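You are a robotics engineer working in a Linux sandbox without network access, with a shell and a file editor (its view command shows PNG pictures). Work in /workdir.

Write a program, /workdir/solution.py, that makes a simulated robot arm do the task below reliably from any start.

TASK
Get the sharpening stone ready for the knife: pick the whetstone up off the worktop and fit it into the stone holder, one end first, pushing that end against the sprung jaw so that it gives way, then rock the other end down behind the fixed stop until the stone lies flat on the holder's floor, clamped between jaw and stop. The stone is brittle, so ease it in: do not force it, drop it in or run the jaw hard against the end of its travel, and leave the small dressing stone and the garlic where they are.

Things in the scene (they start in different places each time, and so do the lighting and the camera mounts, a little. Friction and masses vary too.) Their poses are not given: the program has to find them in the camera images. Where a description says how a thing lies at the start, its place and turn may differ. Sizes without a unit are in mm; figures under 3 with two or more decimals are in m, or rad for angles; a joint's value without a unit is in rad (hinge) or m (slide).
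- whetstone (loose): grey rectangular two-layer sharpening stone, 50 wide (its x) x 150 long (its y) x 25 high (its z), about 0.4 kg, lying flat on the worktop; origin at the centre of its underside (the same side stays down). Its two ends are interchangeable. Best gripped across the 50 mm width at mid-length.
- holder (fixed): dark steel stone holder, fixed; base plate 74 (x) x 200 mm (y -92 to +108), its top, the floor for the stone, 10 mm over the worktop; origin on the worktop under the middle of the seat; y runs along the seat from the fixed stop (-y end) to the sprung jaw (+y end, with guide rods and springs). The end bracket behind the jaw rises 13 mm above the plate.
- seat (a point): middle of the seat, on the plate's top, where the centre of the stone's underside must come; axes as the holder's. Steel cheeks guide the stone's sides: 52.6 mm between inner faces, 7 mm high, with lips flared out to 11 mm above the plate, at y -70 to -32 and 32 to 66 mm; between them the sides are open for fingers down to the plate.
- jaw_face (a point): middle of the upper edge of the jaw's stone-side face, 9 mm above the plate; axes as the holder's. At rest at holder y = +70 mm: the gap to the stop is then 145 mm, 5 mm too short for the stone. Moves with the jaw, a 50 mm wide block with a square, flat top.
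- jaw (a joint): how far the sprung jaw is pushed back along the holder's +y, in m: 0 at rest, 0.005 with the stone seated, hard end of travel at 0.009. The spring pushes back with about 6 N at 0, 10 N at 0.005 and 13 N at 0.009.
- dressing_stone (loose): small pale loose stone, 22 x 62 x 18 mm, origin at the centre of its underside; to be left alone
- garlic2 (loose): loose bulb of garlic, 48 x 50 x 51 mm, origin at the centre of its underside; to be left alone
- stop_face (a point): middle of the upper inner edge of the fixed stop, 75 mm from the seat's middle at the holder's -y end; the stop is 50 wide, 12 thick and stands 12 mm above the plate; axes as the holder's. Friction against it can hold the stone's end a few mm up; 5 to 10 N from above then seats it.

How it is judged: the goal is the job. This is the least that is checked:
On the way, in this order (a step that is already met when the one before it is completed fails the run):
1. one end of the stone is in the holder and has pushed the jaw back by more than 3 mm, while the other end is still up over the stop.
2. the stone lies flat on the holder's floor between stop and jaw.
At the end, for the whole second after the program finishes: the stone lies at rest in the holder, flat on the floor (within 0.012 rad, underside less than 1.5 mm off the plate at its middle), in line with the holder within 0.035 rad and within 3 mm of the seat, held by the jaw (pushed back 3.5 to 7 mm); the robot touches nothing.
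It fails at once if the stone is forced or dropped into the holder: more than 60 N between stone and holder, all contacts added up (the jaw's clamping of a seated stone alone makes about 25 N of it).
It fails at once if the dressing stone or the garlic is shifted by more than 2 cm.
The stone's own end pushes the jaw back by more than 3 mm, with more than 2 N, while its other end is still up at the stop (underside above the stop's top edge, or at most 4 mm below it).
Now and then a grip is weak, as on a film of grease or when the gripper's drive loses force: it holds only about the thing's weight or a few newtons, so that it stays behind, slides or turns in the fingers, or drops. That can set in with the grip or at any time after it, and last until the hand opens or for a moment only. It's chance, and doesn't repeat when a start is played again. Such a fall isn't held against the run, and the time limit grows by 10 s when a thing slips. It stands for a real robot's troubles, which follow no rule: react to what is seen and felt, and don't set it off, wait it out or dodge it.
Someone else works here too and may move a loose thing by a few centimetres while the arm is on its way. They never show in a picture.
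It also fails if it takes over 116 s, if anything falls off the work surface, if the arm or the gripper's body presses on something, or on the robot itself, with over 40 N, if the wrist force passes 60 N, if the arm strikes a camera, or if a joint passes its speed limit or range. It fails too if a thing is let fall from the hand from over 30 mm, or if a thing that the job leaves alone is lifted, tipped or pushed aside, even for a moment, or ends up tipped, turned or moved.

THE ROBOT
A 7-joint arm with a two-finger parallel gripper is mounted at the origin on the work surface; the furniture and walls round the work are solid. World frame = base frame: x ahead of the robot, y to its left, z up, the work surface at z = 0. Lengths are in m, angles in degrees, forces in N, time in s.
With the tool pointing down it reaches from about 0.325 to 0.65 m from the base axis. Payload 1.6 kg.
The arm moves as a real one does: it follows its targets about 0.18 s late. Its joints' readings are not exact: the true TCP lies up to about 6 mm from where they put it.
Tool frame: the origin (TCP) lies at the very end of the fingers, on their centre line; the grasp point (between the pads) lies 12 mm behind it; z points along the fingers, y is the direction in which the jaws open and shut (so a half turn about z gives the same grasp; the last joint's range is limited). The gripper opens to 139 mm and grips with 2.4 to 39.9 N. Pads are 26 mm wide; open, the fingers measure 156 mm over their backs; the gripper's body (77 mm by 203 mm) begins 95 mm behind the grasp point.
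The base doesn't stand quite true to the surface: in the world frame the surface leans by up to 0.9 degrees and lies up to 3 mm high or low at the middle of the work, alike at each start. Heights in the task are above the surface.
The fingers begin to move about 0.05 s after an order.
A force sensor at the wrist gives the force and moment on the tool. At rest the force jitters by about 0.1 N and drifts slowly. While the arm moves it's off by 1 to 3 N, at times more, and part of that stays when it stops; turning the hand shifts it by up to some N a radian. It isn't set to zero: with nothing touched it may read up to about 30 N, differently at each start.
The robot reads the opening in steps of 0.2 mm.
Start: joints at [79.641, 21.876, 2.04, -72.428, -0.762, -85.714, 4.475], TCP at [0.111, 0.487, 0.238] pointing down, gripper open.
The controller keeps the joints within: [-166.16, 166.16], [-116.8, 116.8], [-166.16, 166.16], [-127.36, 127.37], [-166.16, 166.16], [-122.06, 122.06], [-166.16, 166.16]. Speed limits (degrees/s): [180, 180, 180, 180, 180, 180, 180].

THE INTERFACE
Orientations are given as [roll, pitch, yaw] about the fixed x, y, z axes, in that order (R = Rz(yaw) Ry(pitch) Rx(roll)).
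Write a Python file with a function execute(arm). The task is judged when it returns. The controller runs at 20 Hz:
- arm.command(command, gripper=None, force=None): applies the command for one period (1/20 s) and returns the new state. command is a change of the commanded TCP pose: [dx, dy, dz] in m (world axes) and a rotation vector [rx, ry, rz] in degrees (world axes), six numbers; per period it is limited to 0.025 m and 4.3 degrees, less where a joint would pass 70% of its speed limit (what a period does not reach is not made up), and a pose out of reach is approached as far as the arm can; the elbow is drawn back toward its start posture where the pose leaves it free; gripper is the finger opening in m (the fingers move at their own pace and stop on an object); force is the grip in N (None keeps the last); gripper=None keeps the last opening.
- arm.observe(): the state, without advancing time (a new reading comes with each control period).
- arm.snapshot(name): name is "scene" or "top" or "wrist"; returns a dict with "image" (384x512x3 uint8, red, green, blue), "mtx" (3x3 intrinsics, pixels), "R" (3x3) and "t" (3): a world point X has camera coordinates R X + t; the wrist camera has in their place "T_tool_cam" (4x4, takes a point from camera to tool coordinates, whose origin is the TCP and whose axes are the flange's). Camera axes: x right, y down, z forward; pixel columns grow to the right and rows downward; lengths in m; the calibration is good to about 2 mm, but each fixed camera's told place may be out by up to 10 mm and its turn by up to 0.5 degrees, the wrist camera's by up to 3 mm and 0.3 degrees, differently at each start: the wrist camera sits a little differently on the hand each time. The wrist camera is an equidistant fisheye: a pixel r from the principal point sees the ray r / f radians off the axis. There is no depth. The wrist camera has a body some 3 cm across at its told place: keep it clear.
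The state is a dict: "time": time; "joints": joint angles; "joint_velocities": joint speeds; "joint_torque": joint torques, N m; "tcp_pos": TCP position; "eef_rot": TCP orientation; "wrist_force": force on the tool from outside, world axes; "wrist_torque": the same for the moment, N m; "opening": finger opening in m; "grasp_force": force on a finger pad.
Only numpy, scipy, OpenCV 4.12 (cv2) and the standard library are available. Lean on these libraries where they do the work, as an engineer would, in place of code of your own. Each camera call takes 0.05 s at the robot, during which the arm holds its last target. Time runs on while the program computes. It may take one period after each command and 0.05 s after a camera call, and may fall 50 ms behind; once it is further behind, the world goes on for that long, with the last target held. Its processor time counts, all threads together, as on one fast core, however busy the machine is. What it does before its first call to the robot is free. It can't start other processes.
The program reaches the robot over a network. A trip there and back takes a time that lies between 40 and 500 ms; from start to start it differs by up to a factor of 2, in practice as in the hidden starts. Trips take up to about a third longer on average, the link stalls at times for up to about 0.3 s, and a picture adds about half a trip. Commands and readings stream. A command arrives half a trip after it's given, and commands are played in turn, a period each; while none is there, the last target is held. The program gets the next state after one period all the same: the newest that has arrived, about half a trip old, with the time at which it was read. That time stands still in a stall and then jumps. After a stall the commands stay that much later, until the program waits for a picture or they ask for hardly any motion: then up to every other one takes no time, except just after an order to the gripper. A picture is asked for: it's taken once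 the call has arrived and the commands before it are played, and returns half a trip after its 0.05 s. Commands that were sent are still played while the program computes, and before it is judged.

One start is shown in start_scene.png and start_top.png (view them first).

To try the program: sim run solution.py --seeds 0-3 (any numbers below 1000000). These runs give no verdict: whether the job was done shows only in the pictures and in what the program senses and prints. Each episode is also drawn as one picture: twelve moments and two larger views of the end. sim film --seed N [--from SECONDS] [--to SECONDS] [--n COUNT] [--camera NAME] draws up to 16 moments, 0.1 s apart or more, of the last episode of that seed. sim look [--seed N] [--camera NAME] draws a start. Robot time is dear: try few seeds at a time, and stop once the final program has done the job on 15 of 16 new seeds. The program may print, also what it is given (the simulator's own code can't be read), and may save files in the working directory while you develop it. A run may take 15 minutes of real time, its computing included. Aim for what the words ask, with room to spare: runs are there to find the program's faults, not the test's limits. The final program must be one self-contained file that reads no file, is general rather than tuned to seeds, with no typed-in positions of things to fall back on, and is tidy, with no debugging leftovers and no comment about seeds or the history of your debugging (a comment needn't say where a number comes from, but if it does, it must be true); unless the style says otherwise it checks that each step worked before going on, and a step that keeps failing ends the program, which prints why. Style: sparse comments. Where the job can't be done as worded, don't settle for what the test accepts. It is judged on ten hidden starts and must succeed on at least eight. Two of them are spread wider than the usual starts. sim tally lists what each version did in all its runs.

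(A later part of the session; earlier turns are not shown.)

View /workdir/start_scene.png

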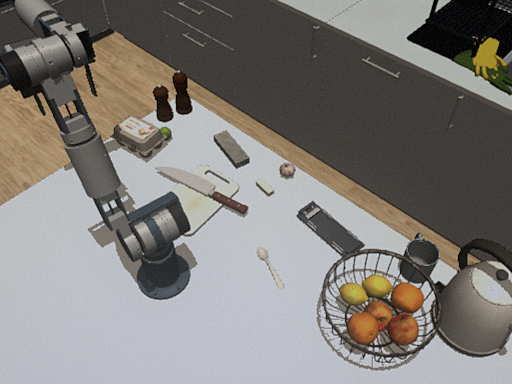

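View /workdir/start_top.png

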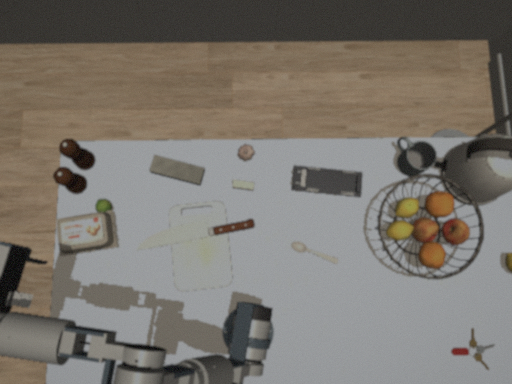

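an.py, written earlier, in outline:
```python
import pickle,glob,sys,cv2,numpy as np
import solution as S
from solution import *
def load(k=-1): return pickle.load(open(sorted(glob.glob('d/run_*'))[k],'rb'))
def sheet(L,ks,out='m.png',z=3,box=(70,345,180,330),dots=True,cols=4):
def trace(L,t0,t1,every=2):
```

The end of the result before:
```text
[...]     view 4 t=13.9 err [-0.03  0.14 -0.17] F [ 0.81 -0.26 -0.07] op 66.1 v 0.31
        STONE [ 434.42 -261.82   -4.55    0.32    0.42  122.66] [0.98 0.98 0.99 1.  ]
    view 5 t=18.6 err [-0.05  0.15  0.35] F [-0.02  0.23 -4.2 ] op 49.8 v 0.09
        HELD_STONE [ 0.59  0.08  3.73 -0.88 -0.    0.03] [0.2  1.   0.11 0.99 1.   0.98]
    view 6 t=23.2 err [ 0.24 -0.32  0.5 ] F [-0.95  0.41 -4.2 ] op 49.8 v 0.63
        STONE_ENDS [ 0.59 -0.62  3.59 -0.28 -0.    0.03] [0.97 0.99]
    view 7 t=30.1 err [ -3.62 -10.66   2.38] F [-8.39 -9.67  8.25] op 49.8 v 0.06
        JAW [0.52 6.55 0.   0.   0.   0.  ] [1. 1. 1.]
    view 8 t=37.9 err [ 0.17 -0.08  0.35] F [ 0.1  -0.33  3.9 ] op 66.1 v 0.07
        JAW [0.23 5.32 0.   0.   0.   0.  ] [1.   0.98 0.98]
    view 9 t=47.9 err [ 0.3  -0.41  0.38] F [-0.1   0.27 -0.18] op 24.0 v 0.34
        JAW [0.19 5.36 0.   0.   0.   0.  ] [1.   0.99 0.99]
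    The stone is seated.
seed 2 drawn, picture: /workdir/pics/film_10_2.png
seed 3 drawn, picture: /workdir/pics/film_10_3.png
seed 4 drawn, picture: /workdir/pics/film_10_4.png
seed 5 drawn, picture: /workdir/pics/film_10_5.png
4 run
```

```bash
cd /workdir; ls -t d | head -5; python3 -c "
from an import *
Ls=[load(k) for k in (-4,-3,-2,-1)]
Ls.sort(key=lambda L:round(L['views'][-1][3][0,3],4))
for L in Ls: print(L['views'][-1][3][:2,3],len(L['views']))
s4,s2,s3,s5=Ls
sheet(s2,[4,8,9],'a.png',cols=3,box=(50,345,160,350));sheet(s5,[5,6,7],'b.png',cols=3,box=(50,345,160,350))
cv2.imwrite('m.png',np.vstack([cv2.imread('a.png'),cv2.imread('b.png')]))
trace2(s2,29,46,7);print();trace2(s3,24,44,7);print();trace2(s5,24,37,6)"
```

View /workdir/m.png

```text
run_17992180894.pkl
run_17992180823.pkl
run_17992180766.pkl
run_17992180652.pkl
run_17992177626.pkl
[ 0.44 -0.28] 11
[ 0.44 -0.18] 12
[0.45 0.27] 11
[0.45 0.22] 10
29.3 lower_ 460 cmd [ 0.  65.7 19.7] nose [ 0.4 65.5 22.1] heel [-84.1  35.9] rot [-8.5 -0.1 -0. ] F [-0.2 -0.4  0.1] 39.9
29.6 lower_ 460 cmd [ 0.  65.7 18.7] nose [ 0.3 66.6 21. ] heel [-83.   34.7] rot [-8.5 -0.1  0.1] F [-0.1 -0.3  0.2] 39.9
30.0 lower_ 460 cmd [ 0.  65.7 17.7] nose [ 0.3 65.9 20. ] heel [-83.7  33.8] rot [-8.5 -0.1  0. ] F [-0.1 -0.6  0.2] 39.9
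30.3 lower_ 460 cmd [ 0.  65.7 16.7] nose [ 0.3 65.7 19. ] heel [-83.9  32.8] rot [-8.5 -0.1  0. ] F [-0.1 -0.3  0.4] 39.9
30.7 lower_ 460 cmd [ 0.  65.7 16.1] nose [ 0.3 65.6 18.5] heel [-84.   32.3] rot [-8.5 -0.2  0.3] F [-0.4 -0.4  3.5] 39.9
31.0 lower_ 468 cmd [ 0.  66.  19.1] nose [ 0.3 65.5 18. ] heel [-84.1  31.9] rot [-8.5 -0.1  0.1] F [-0.3 -0.6  7. ] 39.9
31.4 steer 444 cmd [-0.1 68.4 19.8] nose [ 0.3 65.3 17.7] heel [-84.3  30.8] rot [-8.2 -0.1  0. ] F [ 0.2 -1.   8.3] 39.9
31.7 steer 444 cmd [-0.1 71.2 20.1] nose [-0.8 67.3 18.7] heel [-82.4  31.1] rot [-8.   0.1 -0.3] F [ 0.3 -0.4  1. ] 39.9
32.1 steer 444 cmd [ 0.2 74.  20.1] nose [-1.1 68.5 20.1] heel [-81.2  32.9] rot [-8.1  0.1 -0.1] F [ 0.1 -3.1 -1.1] 39.9
32.4 steer 444 cmd [ 0.4 76.8 19.9] nose [-1.1 68.7 21. ] heel [-80.9  34.3] rot [-8.3  0.1 -0.1] F [ 0.  -4.8 -1.8] 39.9
32.8 steer 444 cmd [ 0.6 79.2 19.6] nose [-1.1 69.6 21.1] heel [-80.   34.7] rot [-8.4  0.1  0. ] F [-0.1 -7.3 -1.5] 39.9
33.1 steer 444 cmd [ 0.8 81.7 19.3] nose [-1.1 70.9 21.1] heel [-78.7  34.9] rot [-8.5  0.1  0.1] F [-0.1 -8.4 -1.6] 39.9
33.5 steer 444 cmd [ 1.1 83.6 19. ] nose [-1.1 72.  21.2] heel [-77.5  35.2] rot [-8.6  0.1  0.1] F [-0.4 -9.2 -1.4] 39.9
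33.8 steer 444 cmd [ 1.3 85.1 18.6] nose [-1.1 73.  21.2] heel [-76.6  35.4] rot [-8.7  0.1  0. ] F [ -0.8 -10.1  -1.4] 39.9
34.2 steer 444 cmd [ 1.5 86.1 18.3] nose [-1.  73.7 21.2] heel [-75.9  35.6] rot [-8.7  0.1  0. ] F [ -1.  -10.5  -1.3] 39.9
34.5 steer 444 cmd [ 1.7 86.9 17.9] nose [-1.  74.1 21.2] heel [-75.4  35.7] rot [-8.8  0.1  0. ] F [ -0.9 -10.7  -1.2] 39.9
34.9 steer 444 cmd [ 1.9 87.4 17.6] nose [-1.  74.6 21.2] heel [-75.   35.7] rot [-8.8  0.1  0. ] F [ -1.4 -11.2  -1.1] 39.9
35.2 steer 444 cmd [ 2.1 87.8 17.3] nose [-1.  74.8 21.1] heel [-74.8  35.7] rot [-8.8  0.1  0. ] F [ -1.7 -11.4  -0.6] 39.9
35.6 steer 444 cmd [ 2.3 88.2 16.9] nose [-1.  74.9 21. ] heel [-74.6  35.6] rot [-8.8  0.1  0. ] F [ -2.2 -11.7   0.7] 39.9
35.9 push_j 487 cmd [ 2.4 88.2 16.9] nose [-1.  75.1 20.8] heel [-74.5  35.5] rot [-8.9  0.2  0. ] F [ -2.6 -11.6   1.6] 39.9
36.7 steer 444 cmd [ 2.4 88.3 16.8] nose [-1.  75.2 20.8] heel [-74.4  35.5] rot [-8.9  0.2  0. ] F [ -2.8 -11.9   2. ] 39.9
37.1 steer 444 cmd [ 2.6 88.5 16.5] nose [-1.  75.3 20.8] heel [-74.2  35.5] rot [-8.9  0.2  0.1] F [ -2.7 -11.7   2.1] 39.9
37.4 steer 444 cmd [ 2.8 88.4 16.3] nose [-0.9 75.9 20.5] heel [-73.8  34. ] rot [-8.4  0.2  0.2] F [ -3.2 -12.1   3.8] 39.9
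37.8 steer 444 cmd [ 3.  88.2 16.4] nose [-0.9 75.8 20. ] heel [-74.1  30.5] rot [-7.2  0.2  0.3] F [ -3.7 -12.1   7.4] 39.9
38.1 steer 444 cmd [ 3.2 88.1 16.7] nose [-0.8 75.8 19.4] heel [-74.3  26. ] rot [-5.8  0.3  0.3] F [ -4.  -12.5   7.9] 39.9
38.5 steer 444 cmd [ 3.4 88.  17.1] nose [-0.7 75.8 19. ] heel [-74.4  21.2] rot [-4.1  0.3  0.3] F [ -4.  -12.1   7.1] 39.9
38.8 steer 444 cmd [ 3.5 87.9 17.5] nose [-0.7 75.9 19.1] heel [-74.4  17.4] rot [-2.6  0.3  0.3] F [ -4.4 -11.7   6.3] 39.9
39.2 rock_d 500 cmd [ 3.6 87.7 17.7] nose [-0.7 75.9 19.3] heel [-74.2  14.7] rot [-1.5  0.3  0.3] F [ -4.1 -11.6   4.2] 39.9
39.5 rock_d 501 cmd [ 3.6 87.6 17.8] nose [-0.7 76.  19.6] heel [-74.2  13.8] rot [-1.   0.3  0.3] F [ -3.9 -11.8   2.6] 39.9
39.9 rock_d 501 cmd [ 3.1 85.6 18. ] nose [-0.7 76.1 19.6] heel [-74.   13.7] rot [-1.   0.2  0.4] F [ -3.9 -12.5   2. ] 39.9
40.2 rock_d 501 cmd [ 2.2 82.  18.3] nose [-0.7 76.2 19.7] heel [-73.9  13.5] rot [-0.9  0.2  0.5] F [ -3.5 -11.6   1.5] 39.9
40.6 rock_d 501 cmd [ 1.2 78.1 18.7] nose [-0.8 74.5 19.8] heel [-75.6  13.3] rot [-0.8  0.2  0.5] F [ -3.  -10.3   0.7] 39.9
40.9 rock_d 501 cmd [ 0.3 74.8 19.1] nose [-0.8 73.9 19.9] heel [-76.1  12.7] rot [-0.5  0.1  0.5] F [-2.4 -6.5 -0.2] 39.9
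41.3 rock_d 501 cmd [-0.  73.5 19.2] nose [-0.8 73.9 20.1] heel [-76.1  12.2] rot [-0.2  0.1  0.4] F [-2.3 -4.2 -1.3] 39.9
41.6 rock_d 503 cmd [ 0.  73.5 19.1] nose [-0.7 73.8 20. ] heel [-76.2  11.6] rot [-0.   0.   0.2] F [-3.3 -3.8 -1.1] 39.9
42.0 rock_d 503 cmd [ 0.  73.5 18. ] nose [-0.7 73.8 20.1] heel [-76.2  11.5] rot [0.  0.  0.2] F [-3.9 -4.1 -1. ] 39.9
42.3 rock_d 503 cmd [ 0.  73.5 17. ] nose [-0.7 73.8 19.9] heel [-76.2  11.3] rot [ 0.  -0.   0.2] F [-4.5 -4.4  0.7] 39.9
42.7 rock_d 503 cmd [ 0.  73.6 16. ] nose [-0.7 73.8 19.7] heel [-76.2  11.1] rot [ 0.  -0.1  0.2] F [-4.9 -4.5  2. ] 39.9
43.0 rock_d 503 cmd [ 0.  73.6 15.3] nose [-0.6 73.7 19.5] heel [-76.2  10.9] rot [ 0.1 -0.1  0.1] F [-5.4 -4.4  2.8] 39.9
43.4 rock_d 503 cmd [ 0.  73.6 14.7] nose [-0.5 73.7 19.4] heel [-76.3  10.7] rot [ 0.1 -0.2  0.1] F [-5.9 -4.2  3.4] 39.9
43.7 rock_d 503 cmd [ 0.  73.6 14.1] nose [-0.4 73.7 19.2] heel [-76.3  10.5] rot [ 0.1 -0.2  0.1] F [-5.9 -3.9  3.8] 39.9
44.1 rock_d 503 cmd [ 0.  73.6 13.6] nose [-0.  73.7 18.9] heel [-76.3  10.1] rot [ 0.1 -0.3  0.1] F [-5.4 -3.8  3.7] 39.9
44.4 rock_d 503 cmd [ 0.  73.6 13.2] nose [ 0.3 73.7 18.5] heel [-76.3   9.7] rot [ 0.1 -0.3  0.1] F [-5.5 -3.6  4.8] 39.9
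44.8 rock_d 503 cmd [ 0.  73.6 12.8] nose [ 0.3 73.7 18.5] heel [-76.3   9.6] rot [ 0.1 -0.3  0.1] F [-6.  -3.4  6.8] 39.9
45.1 rock_d 505 cmd [ 0.  73.6 12.6] nose [ 0.3 73.7 18.5] heel [-76.3   9.6] rot [ 0.1 -0.3  0.1] F [-6.4 -3.4  8.5] 39.9
45.5 rock_d 505 cmd [ 0.  73.6 13.6] nose [ 0.3 73.7 18.5] heel [-76.3   9.6] rot [ 0.1 -0.3  0.1] F [-6.7 -3.3  9.2] 39.9
45.8 rock_d 507 cmd [ 0.  73.6 13.6] nose [ 2.6 73.9 18.6] heel [-76.1   9.6] rot [ 0.2 -0.7 -0.1] F [-2.5 -2.9  4.9] 1.1

24.1 lower_ 460 cmd [ 0.  66.1 21.1] nose [ 0.2 66.2 23. ] heel [-83.6  35.3] rot [-8. -0. -0.] F [ 0.1 -0.  -0.1] 39.9
24.5 lower_ 460 cmd [ 0.  66.1 20. ] nose [-0.5 65.5 21.3] heel [-84.2  33.8] rot [-8.  0.  0.] F [-0.2 -0.   0.2] 39.9
24.8 lower_ 460 cmd [ 0.  66.1 19. ] nose [-0.3 65.7 20.4] heel [-84.   32.8] rot [-8.  0.  0.] F [ 0.   0.1 -0.2] 39.9
25.2 lower_ 460 cmd [ 0.  66.1 18. ] nose [-0.  66.1 19.6] heel [-83.6  32. ] rot [-8. -0.  0.] F [-0.1  0.1 -0.2] 39.9
25.5 lower_ 460 cmd [ 0.  66.2 16.9] nose [ 0.1 66.2 18.8] heel [-83.5  31.1] rot [-7.9 -0.   0.1] F [-0.  -0.2  0.8] 39.9
25.9 lower_ 468 cmd [ 0.  66.2 16.9] nose [ 0.4 66.4 18.4] heel [-83.3  30.6] rot [-7.9 -0.1  0. ] F [-0.7 -0.7  4.4] 39.9
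26.2 lower_ 468 cmd [-0.  66.  19.2] nose [ 0.5 66.4 18. ] heel [-83.3  30.2] rot [-7.9 -0.1  0. ] F [-1.  -1.3  7.4] 39.9
26.6 steer 444 cmd [-0.1 68.8 19.7] nose [ 0.5 66.5 18.5] heel [-83.3  30.7] rot [-7.9 -0.1 -0.2] F [0.4 0.  3. ] 39.9
26.9 steer 444 cmd [-0.1 71.6 19.8] nose [-0.5 67.5 18.8] heel [-82.2  31.5] rot [-8.1  0.1 -0.1] F [ 0.2 -0.   0.2] 39.9
27.3 steer 444 cmd [-0.  74.2 19.8] nose [-0.4 70.1 19.7] heel [-79.6  32.3] rot [-8.1  0.   0. ] F [-0.1 -0.8 -0.2] 39.9
27.6 steer 444 cmd [ 0.1 76.4 19.7] nose [-0.4 70.2 19.6] heel [-79.4  33. ] rot [-8.3  0.1  0.3] F [-0.4 -3.8  0.6] 39.9
28.0 steer 444 cmd [ 0.1 79.1 19.6] nose [-0.3 70.3 19.4] heel [-79.3  33.3] rot [-8.6  0.2  0.1] F [-2.5 -6.7  2.8] 39.9
28.3 steer 444 cmd [ 0.2 81.9 19.7] nose [-0.2 71.4 19.4] heel [-78.2  33.7] rot [-8.7  0.2  0. ] F [-3.3 -7.5  3.9] 39.9
28.7 steer 444 cmd [ 0.2 84.3 19.8] nose [-0.2 72.8 19.3] heel [-76.7  34. ] rot [-8.9  0.3  0.1] F [-3.7 -8.6  4.7] 39.9
29.0 steer 444 cmd [ 0.3 86.1 20. ] nose [-0.2 74.1 19.3] heel [-75.4  34.3] rot [-9.   0.3  0.1] F [-3.9 -9.6  5.3] 39.9
29.4 steer 444 cmd [ 0.3 87.3 20.3] nose [-0.1 75.  19.3] heel [-74.5  34.7] rot [-9.1  0.3  0.1] F [ -4.5 -10.3   5.6] 39.9
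29.7 steer 444 cmd [ 0.3 88.2 20.5] nose [-0.1 75.6 19.3] heel [-73.8  35. ] rot [-9.2  0.3  0.1] F [ -4.5 -10.7   5.5] 39.9
30.1 steer 444 cmd [ 0.3 88.9 20.8] nose [-0.1 76.  19.4] heel [-73.4  35.3] rot [-9.3  0.3  0.1] F [ -4.7 -11.1   5.6] 39.9
30.4 steer 444 cmd [ 0.4 89.4 21. ] nose [-0.1 76.3 19.4] heel [-73.1  35.5] rot [-9.4  0.3  0.1] F [ -4.6 -11.3   5.3] 39.9
30.8 steer 444 cmd [ 0.4 89.8 21.2] nose [-0.1 76.5 19.5] heel [-72.9  35.6] rot [-9.4  0.4  0.1] F [ -4.8 -11.3   5.1] 39.9
31.1 push_j 487 cmd [ 0.4 90.  21.3] nose [-0.1 76.7 19.5] heel [-72.7  35.7] rot [-9.4  0.4  0.1] F [ -4.8 -11.6   4.6] 39.9
31.9 steer 444 cmd [ 0.4 89.9 21.3] nose [-0.1 76.7 19.5] heel [-72.6  35.8] rot [-9.5  0.4  0.1] F [ -4.6 -11.5   4.6] 39.9
32.3 steer 444 cmd [ 0.4 89.4 21.4] nose [-0.1 76.7 19.5] heel [-72.6  35.8] rot [-9.5  0.4  0.1] F [ -4.8 -11.6   4.5] 39.9
32.6 steer 444 cmd [ 0.4 89.  21.6] nose [-0.1 76.7 19.5] heel [-72.6  35.8] rot [-9.5  0.4  0.1] F [ -4.6 -11.3   4.2] 39.9
33.0 steer 444 cmd [ 0.4 88.5 21.7] nose [-0.1 76.7 19.6] heel [-72.6  35.8] rot [-9.4  0.4  0.1] F [ -4.7 -11.1   3.9] 39.9
33.4 steer 444 cmd [ 0.4 88.  21.8] nose [-0.1 76.7 19.6] heel [-72.7  35.7] rot [-9.4  0.4  0.1] F [ -4.5 -10.8   3.7] 39.9
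33.7 steer 444 cmd [ 0.4 87.6 21.8] nose [-0.1 76.7 19.6] heel [-72.7  35.7] rot [-9.4  0.4  0.1] F [ -4.8 -10.5   3.5] 39.9
34.1 steer 444 cmd [ 0.5 87.1 21.9] nose [-0.1 76.7 19.6] heel [-72.7  35.6] rot [-9.3  0.5  0. ] F [ -4.7 -10.9   3.4] 39.9
34.4 steer 444 cmd [ 0.5 86.7 21.9] nose [-0.  76.6 19.6] heel [-72.8  35.5] rot [-9.3  0.5  0. ] F [ -4.9 -11.    3.8] 39.9
34.8 steer 444 cmd [ 0.5 86.3 22. ] nose [-0.1 76.6 19.5] heel [-72.8  35.3] rot [-9.3  0.5  0. ] F [ -4.6 -10.6   4.3] 39.9
35.1 steer 444 cmd [ 0.5 85.9 22.2] nose [-0.1 76.4 19.4] heel [-73.   35.1] rot [-9.3  0.5  0. ] F [ -4.7 -10.5   5.3] 39.9
35.5 push_j 487 cmd [ 0.5 85.8 22.2] nose [-0.  76.2 19.2] heel [-73.2  35. ] rot [-9.3  0.5  0. ] F [ -4.8 -10.4   5.5] 39.9
36.3 steer 444 cmd [ 0.5 85.8 22.2] nose [-0.  76.1 19.3] heel [-73.3  35. ] rot [-9.3  0.5  0. ] F [ -4.6 -10.3   5.6] 39.9
36.6 steer 444 cmd [ 0.5 85.7 22.2] nose [-0.  76.1 19.2] heel [-73.3  35. ] rot [-9.2  0.5  0. ] F [ -4.9 -10.4   5.6] 39.9
37.0 steer 444 cmd [ 0.5 85.6 22.2] nose [-0.1 76.1 19.3] heel [-73.4  34.2] rot [-8.9  0.4  0.2] F [ -4.3 -10.7   5.6] 39.9
37.3 steer 444 cmd [ 0.5 85.5 22.2] nose [-0.1 76.  19.2] heel [-73.7  31.3] rot [-7.9  0.4  0.2] F [ -4.5 -10.3   5.8] 39.9
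37.7 steer 444 cmd [ 0.5 85.5 22.2] nose [-0.2 75.9 19.1] heel [-74.1  27.6] rot [-6.5  0.4  0.2] F [ -4.7 -10.5   5.9] 39.9
38.0 steer 444 cmd [ 0.6 85.5 22.2] nose [-0.2 75.8 19.1] heel [-74.3  23.2] rot [-4.8  0.4  0.2] F [ -5.3 -10.4   6.4] 39.9
38.4 steer 444 cmd [ 0.6 85.6 22.2] nose [ 0.  75.6 18.5] heel [-74.7  18.7] rot [-3.3  0.4  0.2] F [ -4.7 -10.1   5.1] 39.9
38.7 steer 444 cmd [ 0.6 85.8 22.2] nose [-0.  75.5 18.5] heel [-74.7  15.5] rot [-2.1  0.4  0.2] F [ -4.7 -10.3   5.5] 39.9
39.1 rock_d 501 cmd [ 0.6 85.7 22.2] nose [-0.1 75.5 18.5] heel [-74.7  13.8] rot [-1.5  0.4  0.2] F [ -4.9 -10.5   6.1] 39.9
39.4 rock_d 501 cmd [ 0.5 83.8 21.7] nose [-0.1 75.7 18.5] heel [-74.5  13.7] rot [-1.4  0.4  0.2] F [ -4.5 -10.9   6.2] 39.9
39.8 rock_d 501 cmd [ 0.3 80.1 20.8] nose [-0.1 75.7 18.5] heel [-74.5  13.3] rot [-1.3  0.3  0.2] F [ -4.2 -10.1   6.1] 39.9
40.1 rock_d 501 cmd [ 0.1 76.3 19.8] nose [-0.1 75.1 18.5] heel [-75.   12.5] rot [-1.   0.3  0.2] F [-3.7 -8.1  5.8] 39.9
40.5 rock_d 501 cmd [ 0.  74.  19.2] nose [-0.2 75.  18.7] heel [-75.   11.5] rot [-0.5  0.2  0.1] F [-2.1 -5.2  5.8] 39.9
40.8 rock_d 502 cmd [-0.  73.9 19.2] nose [-0.3 75.1 19.2] heel [-74.9  11. ] rot [-0.1  0.   0.1] F [-1.  -4.   6.1] 39.9
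41.2 rock_d 503 cmd [ 0.  73.9 18.8] nose [-0.2 75.1 19.5] heel [-74.9  10.8] rot [ 0.1 -0.   0.1] F [-0.4 -1.9  4.3] 39.9
41.5 rock_d 503 cmd [ 0.  73.9 18.3] nose [-0.2 75.1 19.6] heel [-74.9  10.7] rot [ 0.1 -0.   0.1] F [-0.8 -0.4  4.8] 39.9
41.9 rock_d 503 cmd [ 0.  73.9 17.9] nose [-0.2 75.1 19.6] heel [-74.9  10.7] rot [ 0.1 -0.1  0.1] F [-0.1 -0.2  5.2] 39.9
42.2 rock_d 503 cmd [ 0.  73.9 17.6] nose [-0.2 75.1 19.6] heel [-74.9  10.7] rot [ 0.1 -0.1  0.1] F [-0.2 -0.3  6.5] 39.9
42.6 rock_d 505 cmd [ 0.  73.9 17.5] nose [-0.2 75.1 19.6] heel [-74.9  10.6] rot [ 0.2 -0.1  0.1] F [-1.2  0.3  9. ] 39.9
42.9 rock_d 507 cmd [ 0.  73.9 18.4] nose [-0.2 75.  19.6] heel [-74.9  10.6] rot [ 0.2 -0.1  0.1] F [-1.6  0.4 11.1] 39.9
43.3 rock_d 507 cmd [ 0.  73.9 18.4] nose [ 2.3 75.3 19.3] heel [-74.7   9.9] rot [ 0.3 -0.3 -0.6] F [0.2 0.1 4.8] 0.0
43.6 rock_d 507 cmd [ 0.  73.9 18.4] nose [ 2.4 71.9 18.4] heel [-78.1   9.9] rot [-0.  -0.  -0.5] F [ 0.6 -0.5  4.4] 0.0
44.0 seat 513 cmd [-0.4 74.9 38.4] nose [ 0.6 73.5 18.5] heel [-76.5   9.9] rot [ 0.  -0.1 -0.1] F [-0.1 -0.5  4.4] 0.0

24.1 lower_ 459 cmd [-0.  64.8 18.1] nose [ 0.2 64.3 31.3] heel [-85.1  46.7] rot [-9.1 -0.  -0. ] F [-0.1 -0.5 -0. ] 39.9
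24.4 lower_ 460 cmd [ 0.  64.8 17.2] nose [ 0.3 65.1 23.7] heel [-84.2  39.9] rot [-9.4 -0.1  0. ] F [0.  0.1 0. ] 39.9
24.7 lower_ 460 cmd [ 0.  64.8 16.3] nose [ 0.4 65.4 19. ] heel [-83.9  35.7] rot [-9.6 -0.1 -0. ] F [ 0.2  0.  -0.1] 39.9
25.0 lower_ 468 cmd [ 0.  65.  16.2] nose [ 0.4 65.3 18.5] heel [-84.   35.2] rot [-9.6 -0.1  0.2] F [ 0.2 -0.3  4.8] 39.9
25.3 lower_ 468 cmd [ 0.  65.8 18.6] nose [ 0.4 65.1 18. ] heel [-84.2  34.8] rot [-9.6 -0.1  0.1] F [-0.6 -1.2 10.2] 39.9
25.6 steer 444 cmd [-0.  67.2 19.5] nose [ 0.4 64.9 17.5] heel [-84.4  34. ] rot [-9.5 -0.   0.1] F [-0.6 -1.6 10.1] 39.9
25.9 steer 444 cmd [-0.1 69.6 20.2] nose [ 0.2 66.8 17.6] heel [-82.9  30.8] rot [-8.3 -0.   0. ] F [ 0.4 -0.6  5. ] 39.9
26.2 steer 444 cmd [-0.1 72.  20.5] nose [-0.4 66.6 17.9] heel [-83.1  30.6] rot [-8.1  0.1 -0.2] F [1.  0.3 1. ] 39.9
26.5 steer 444 cmd [ 0.  74.4 20.6] nose [-0.4 68.1 20.1] heel [-81.6  32.9] rot [-8.1  0.1 -0.1] F [ 0.5 -1.  -0.6] 39.9
26.8 steer 444 cmd [ 0.1 76.8 20.3] nose [-0.5 68.4 21.4] heel [-81.3  34.7] rot [-8.3  0.1  0. ] F [-0.3 -4.2 -0.6] 39.9
27.1 steer 444 cmd [ 0.2 79.2 20. ] nose [-0.4 68.8 21.1] heel [-80.8  34.9] rot [-8.5  0.2  0.2] F [-1.9 -6.7  2.6] 39.9
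27.4 steer 444 cmd [ 0.2 81.5 19.8] nose [-0.3 70.2 21. ] heel [-79.4  35.1] rot [-8.6  0.2  0.2] F [-3.1 -8.   4.3] 39.9
27.7 steer 444 cmd [ 0.3 83.3 19.7] nose [-0.3 71.5 20.9] heel [-78.   35.4] rot [-8.8  0.2  0.3] F [-3.7 -9.1  6. ] 39.9
28.0 steer 444 cmd [ 0.3 84.6 19.8] nose [-0.2 72.7 20.8] heel [-76.8  35.6] rot [-8.9  0.2  0.4] F [ -4.3 -10.1   7.1] 39.9
28.3 steer 444 cmd [ 0.4 85.5 19.9] nose [-0.2 73.5 20.7] heel [-75.9  35.8] rot [-9.   0.2  0.4] F [ -4.7 -10.6   7.8] 39.9
28.6 steer 444 cmd [ 0.4 86.1 20. ] nose [-0.2 74.2 20.7] heel [-75.2  36. ] rot [-9.1  0.2  0.4] F [ -4.9 -11.3   8.3] 39.9
28.9 steer 444 cmd [ 0.4 86.5 20.2] nose [-0.2 74.7 20.7] heel [-74.8  36.1] rot [-9.1  0.2  0.3] F [ -4.9 -11.6   8.2] 39.9
29.2 push_j 487 cmd [ 0.4 86.5 20.2] nose [-0.2 74.9 20.8] heel [-74.5  36.3] rot [-9.2  0.3  0.3] F [ -5.3 -11.9   8.2] 39.9
30.1 steer 444 cmd [ 0.5 86.5 20.2] nose [-0.2 75.  20.8] heel [-74.4  36.3] rot [-9.2  0.3  0.3] F [ -5.2 -11.9   7.7] 39.9
30.4 steer 444 cmd [ 0.5 86.6 20.4] nose [-0.2 75.  20.8] heel [-74.4  36.3] rot [-9.2  0.3  0.3] F [ -5.2 -11.8   7.9] 39.9
30.7 steer 444 cmd [ 0.5 86.7 20.5] nose [-0.2 75.  20.8] heel [-74.4  36.3] rot [-9.2  0.3  0.3] F [ -5.  -11.8   7.8] 39.9
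31.0 steer 444 cmd [ 0.5 86.6 20.7] nose [ 0.  76.3 20.2] heel [-73.2  34.8] rot [-8.8  0.3  0.4] F [ -4.5 -12.8   8.4] 39.9
31.3 steer 444 cmd [ 0.5 86.2 21. ] nose [ 0.2 76.3 19.6] heel [-73.5  31.8] rot [-7.9  0.3  0.4] F [ -4.9 -12.7   9.2] 39.9
31.6 steer 444 cmd [ 0.5 85.8 21.4] nose [ 0.2 76.  19.3] heel [-74.   28.4] rot [-6.7  0.3  0.3] F [ -5.  -12.2   7.9] 39.9
31.9 steer 444 cmd [ 0.4 85.6 21.7] nose [ 0.1 75.8 19.4] heel [-74.4  24.7] rot [-5.3  0.3  0.4] F [ -4.9 -11.7   7.4] 39.9
32.2 steer 444 cmd [ 0.4 85.4 22. ] nose [ 0.1 75.4 19.3] heel [-74.8  21.1] rot [-3.9  0.3  0.3] F [ -4.5 -11.4   6.7] 39.9
32.5 steer 444 cmd [ 0.4 85.4 22.2] nose [ 0.1 75.2 19.2] heel [-75.1  17.8] rot [-2.7  0.3  0.3] F [ -4.4 -11.6   5.8] 39.9
32.8 rock_d 500 cmd [ 0.4 85.4 22.2] nose [ 0.1 75.  19.3] heel [-75.2  15.5] rot [-1.8  0.3  0.3] F [ -4.  -11.6   4.9] 39.9
33.1 rock_d 501 cmd [ 0.4 84.9 22.1] nose [ 0.  75.  19.6] heel [-75.1  14.8] rot [-1.4  0.3  0.3] F [ -4.1 -11.2   6.4] 39.9
33.4 rock_d 501 cmd [ 0.3 82.6 21.5] nose [ 0.  75.1 19.7] heel [-75.1  14.7] rot [-1.4  0.3  0.3] F [ -3.7 -11.6   7. ] 39.9
33.7 rock_d 501 cmd [ 0.2 79.3 20.7] nose [ 0.  75.1 19.8] heel [-75.1  14.6] rot [-1.2  0.3  0.3] F [ -4.  -10.5   7.3] 39.9
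34.0 rock_d 501 cmd [ 0.1 76.1 19.9] nose [ 0.  74.2 19.9] heel [-75.9  14.4] rot [-1.1  0.2  0.5] F [-3.6 -9.3  8.5] 39.9
34.3 rock_d 501 cmd [ 0.  73.8 19.3] nose [-0.  73.6 20.3] heel [-76.5  14. ] rot [-0.9  0.1  0.5] F [-3.2 -6.9  9.4] 39.9
34.6 rock_d 502 cmd [ 0.  73.3 19.2] nose [-0.1 73.6 20.7] heel [-76.4  13.5] rot [-0.5 -0.   0.5] F [-2.8 -4.7 10. ] 39.9
34.9 rock_d 503 cmd [ 0.  73.3 19.1] nose [-0.1 73.7 20.9] heel [-76.4  13.2] rot [-0.3 -0.1  0.5] F [-2.3 -4.  10.2] 39.9
35.2 rock_d 505 cmd [-0.  73.2 20. ] nose [-0.1 73.7 21. ] heel [-76.3  13.2] rot [-0.3 -0.1  0.5] F [-2.2 -3.8 10.2] 39.9
35.5 rock_d 507 cmd [-0.  73.2 20.1] nose [-0.1 73.7 21. ] heel [-76.3  13.1] rot [-0.2 -0.1  0.5] F [-2.  -3.9 10.1] 39.9
35.8 rock_d 507 cmd [-0.  73.2 20.1] nose [ 2.7 78.7 22.2] heel [-71.2  12.1] rot [ 0.6 -0.5 -0.2] F [3.  1.6 2.5] 0.0
36.1 rock_d 507 cmd [-0.  73.2 20.1] nose [ 0.2 75.2 20.8] heel [-74.7  11.9] rot [ 0.2 -0.  -0.2] F [ 0.  -0.   3.9] 0.0
36.4 seat 513 cmd [ 0.1 73.4 26.2] nose [ 0.1 73.8 20.6] heel [-76.2  11.9] rot [ 0.1 -0.  -0.1] F [ 0.2 -0.3  4.1] 0.0
36.7 seat 513 cmd [ 0.5 73.8 47.4] nose [ 0.4 73.2 20.6] heel [-76.8  12. ] rot [ 0. -0. -0.] F [-0.1 -0.4  4.1] 0.0
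```

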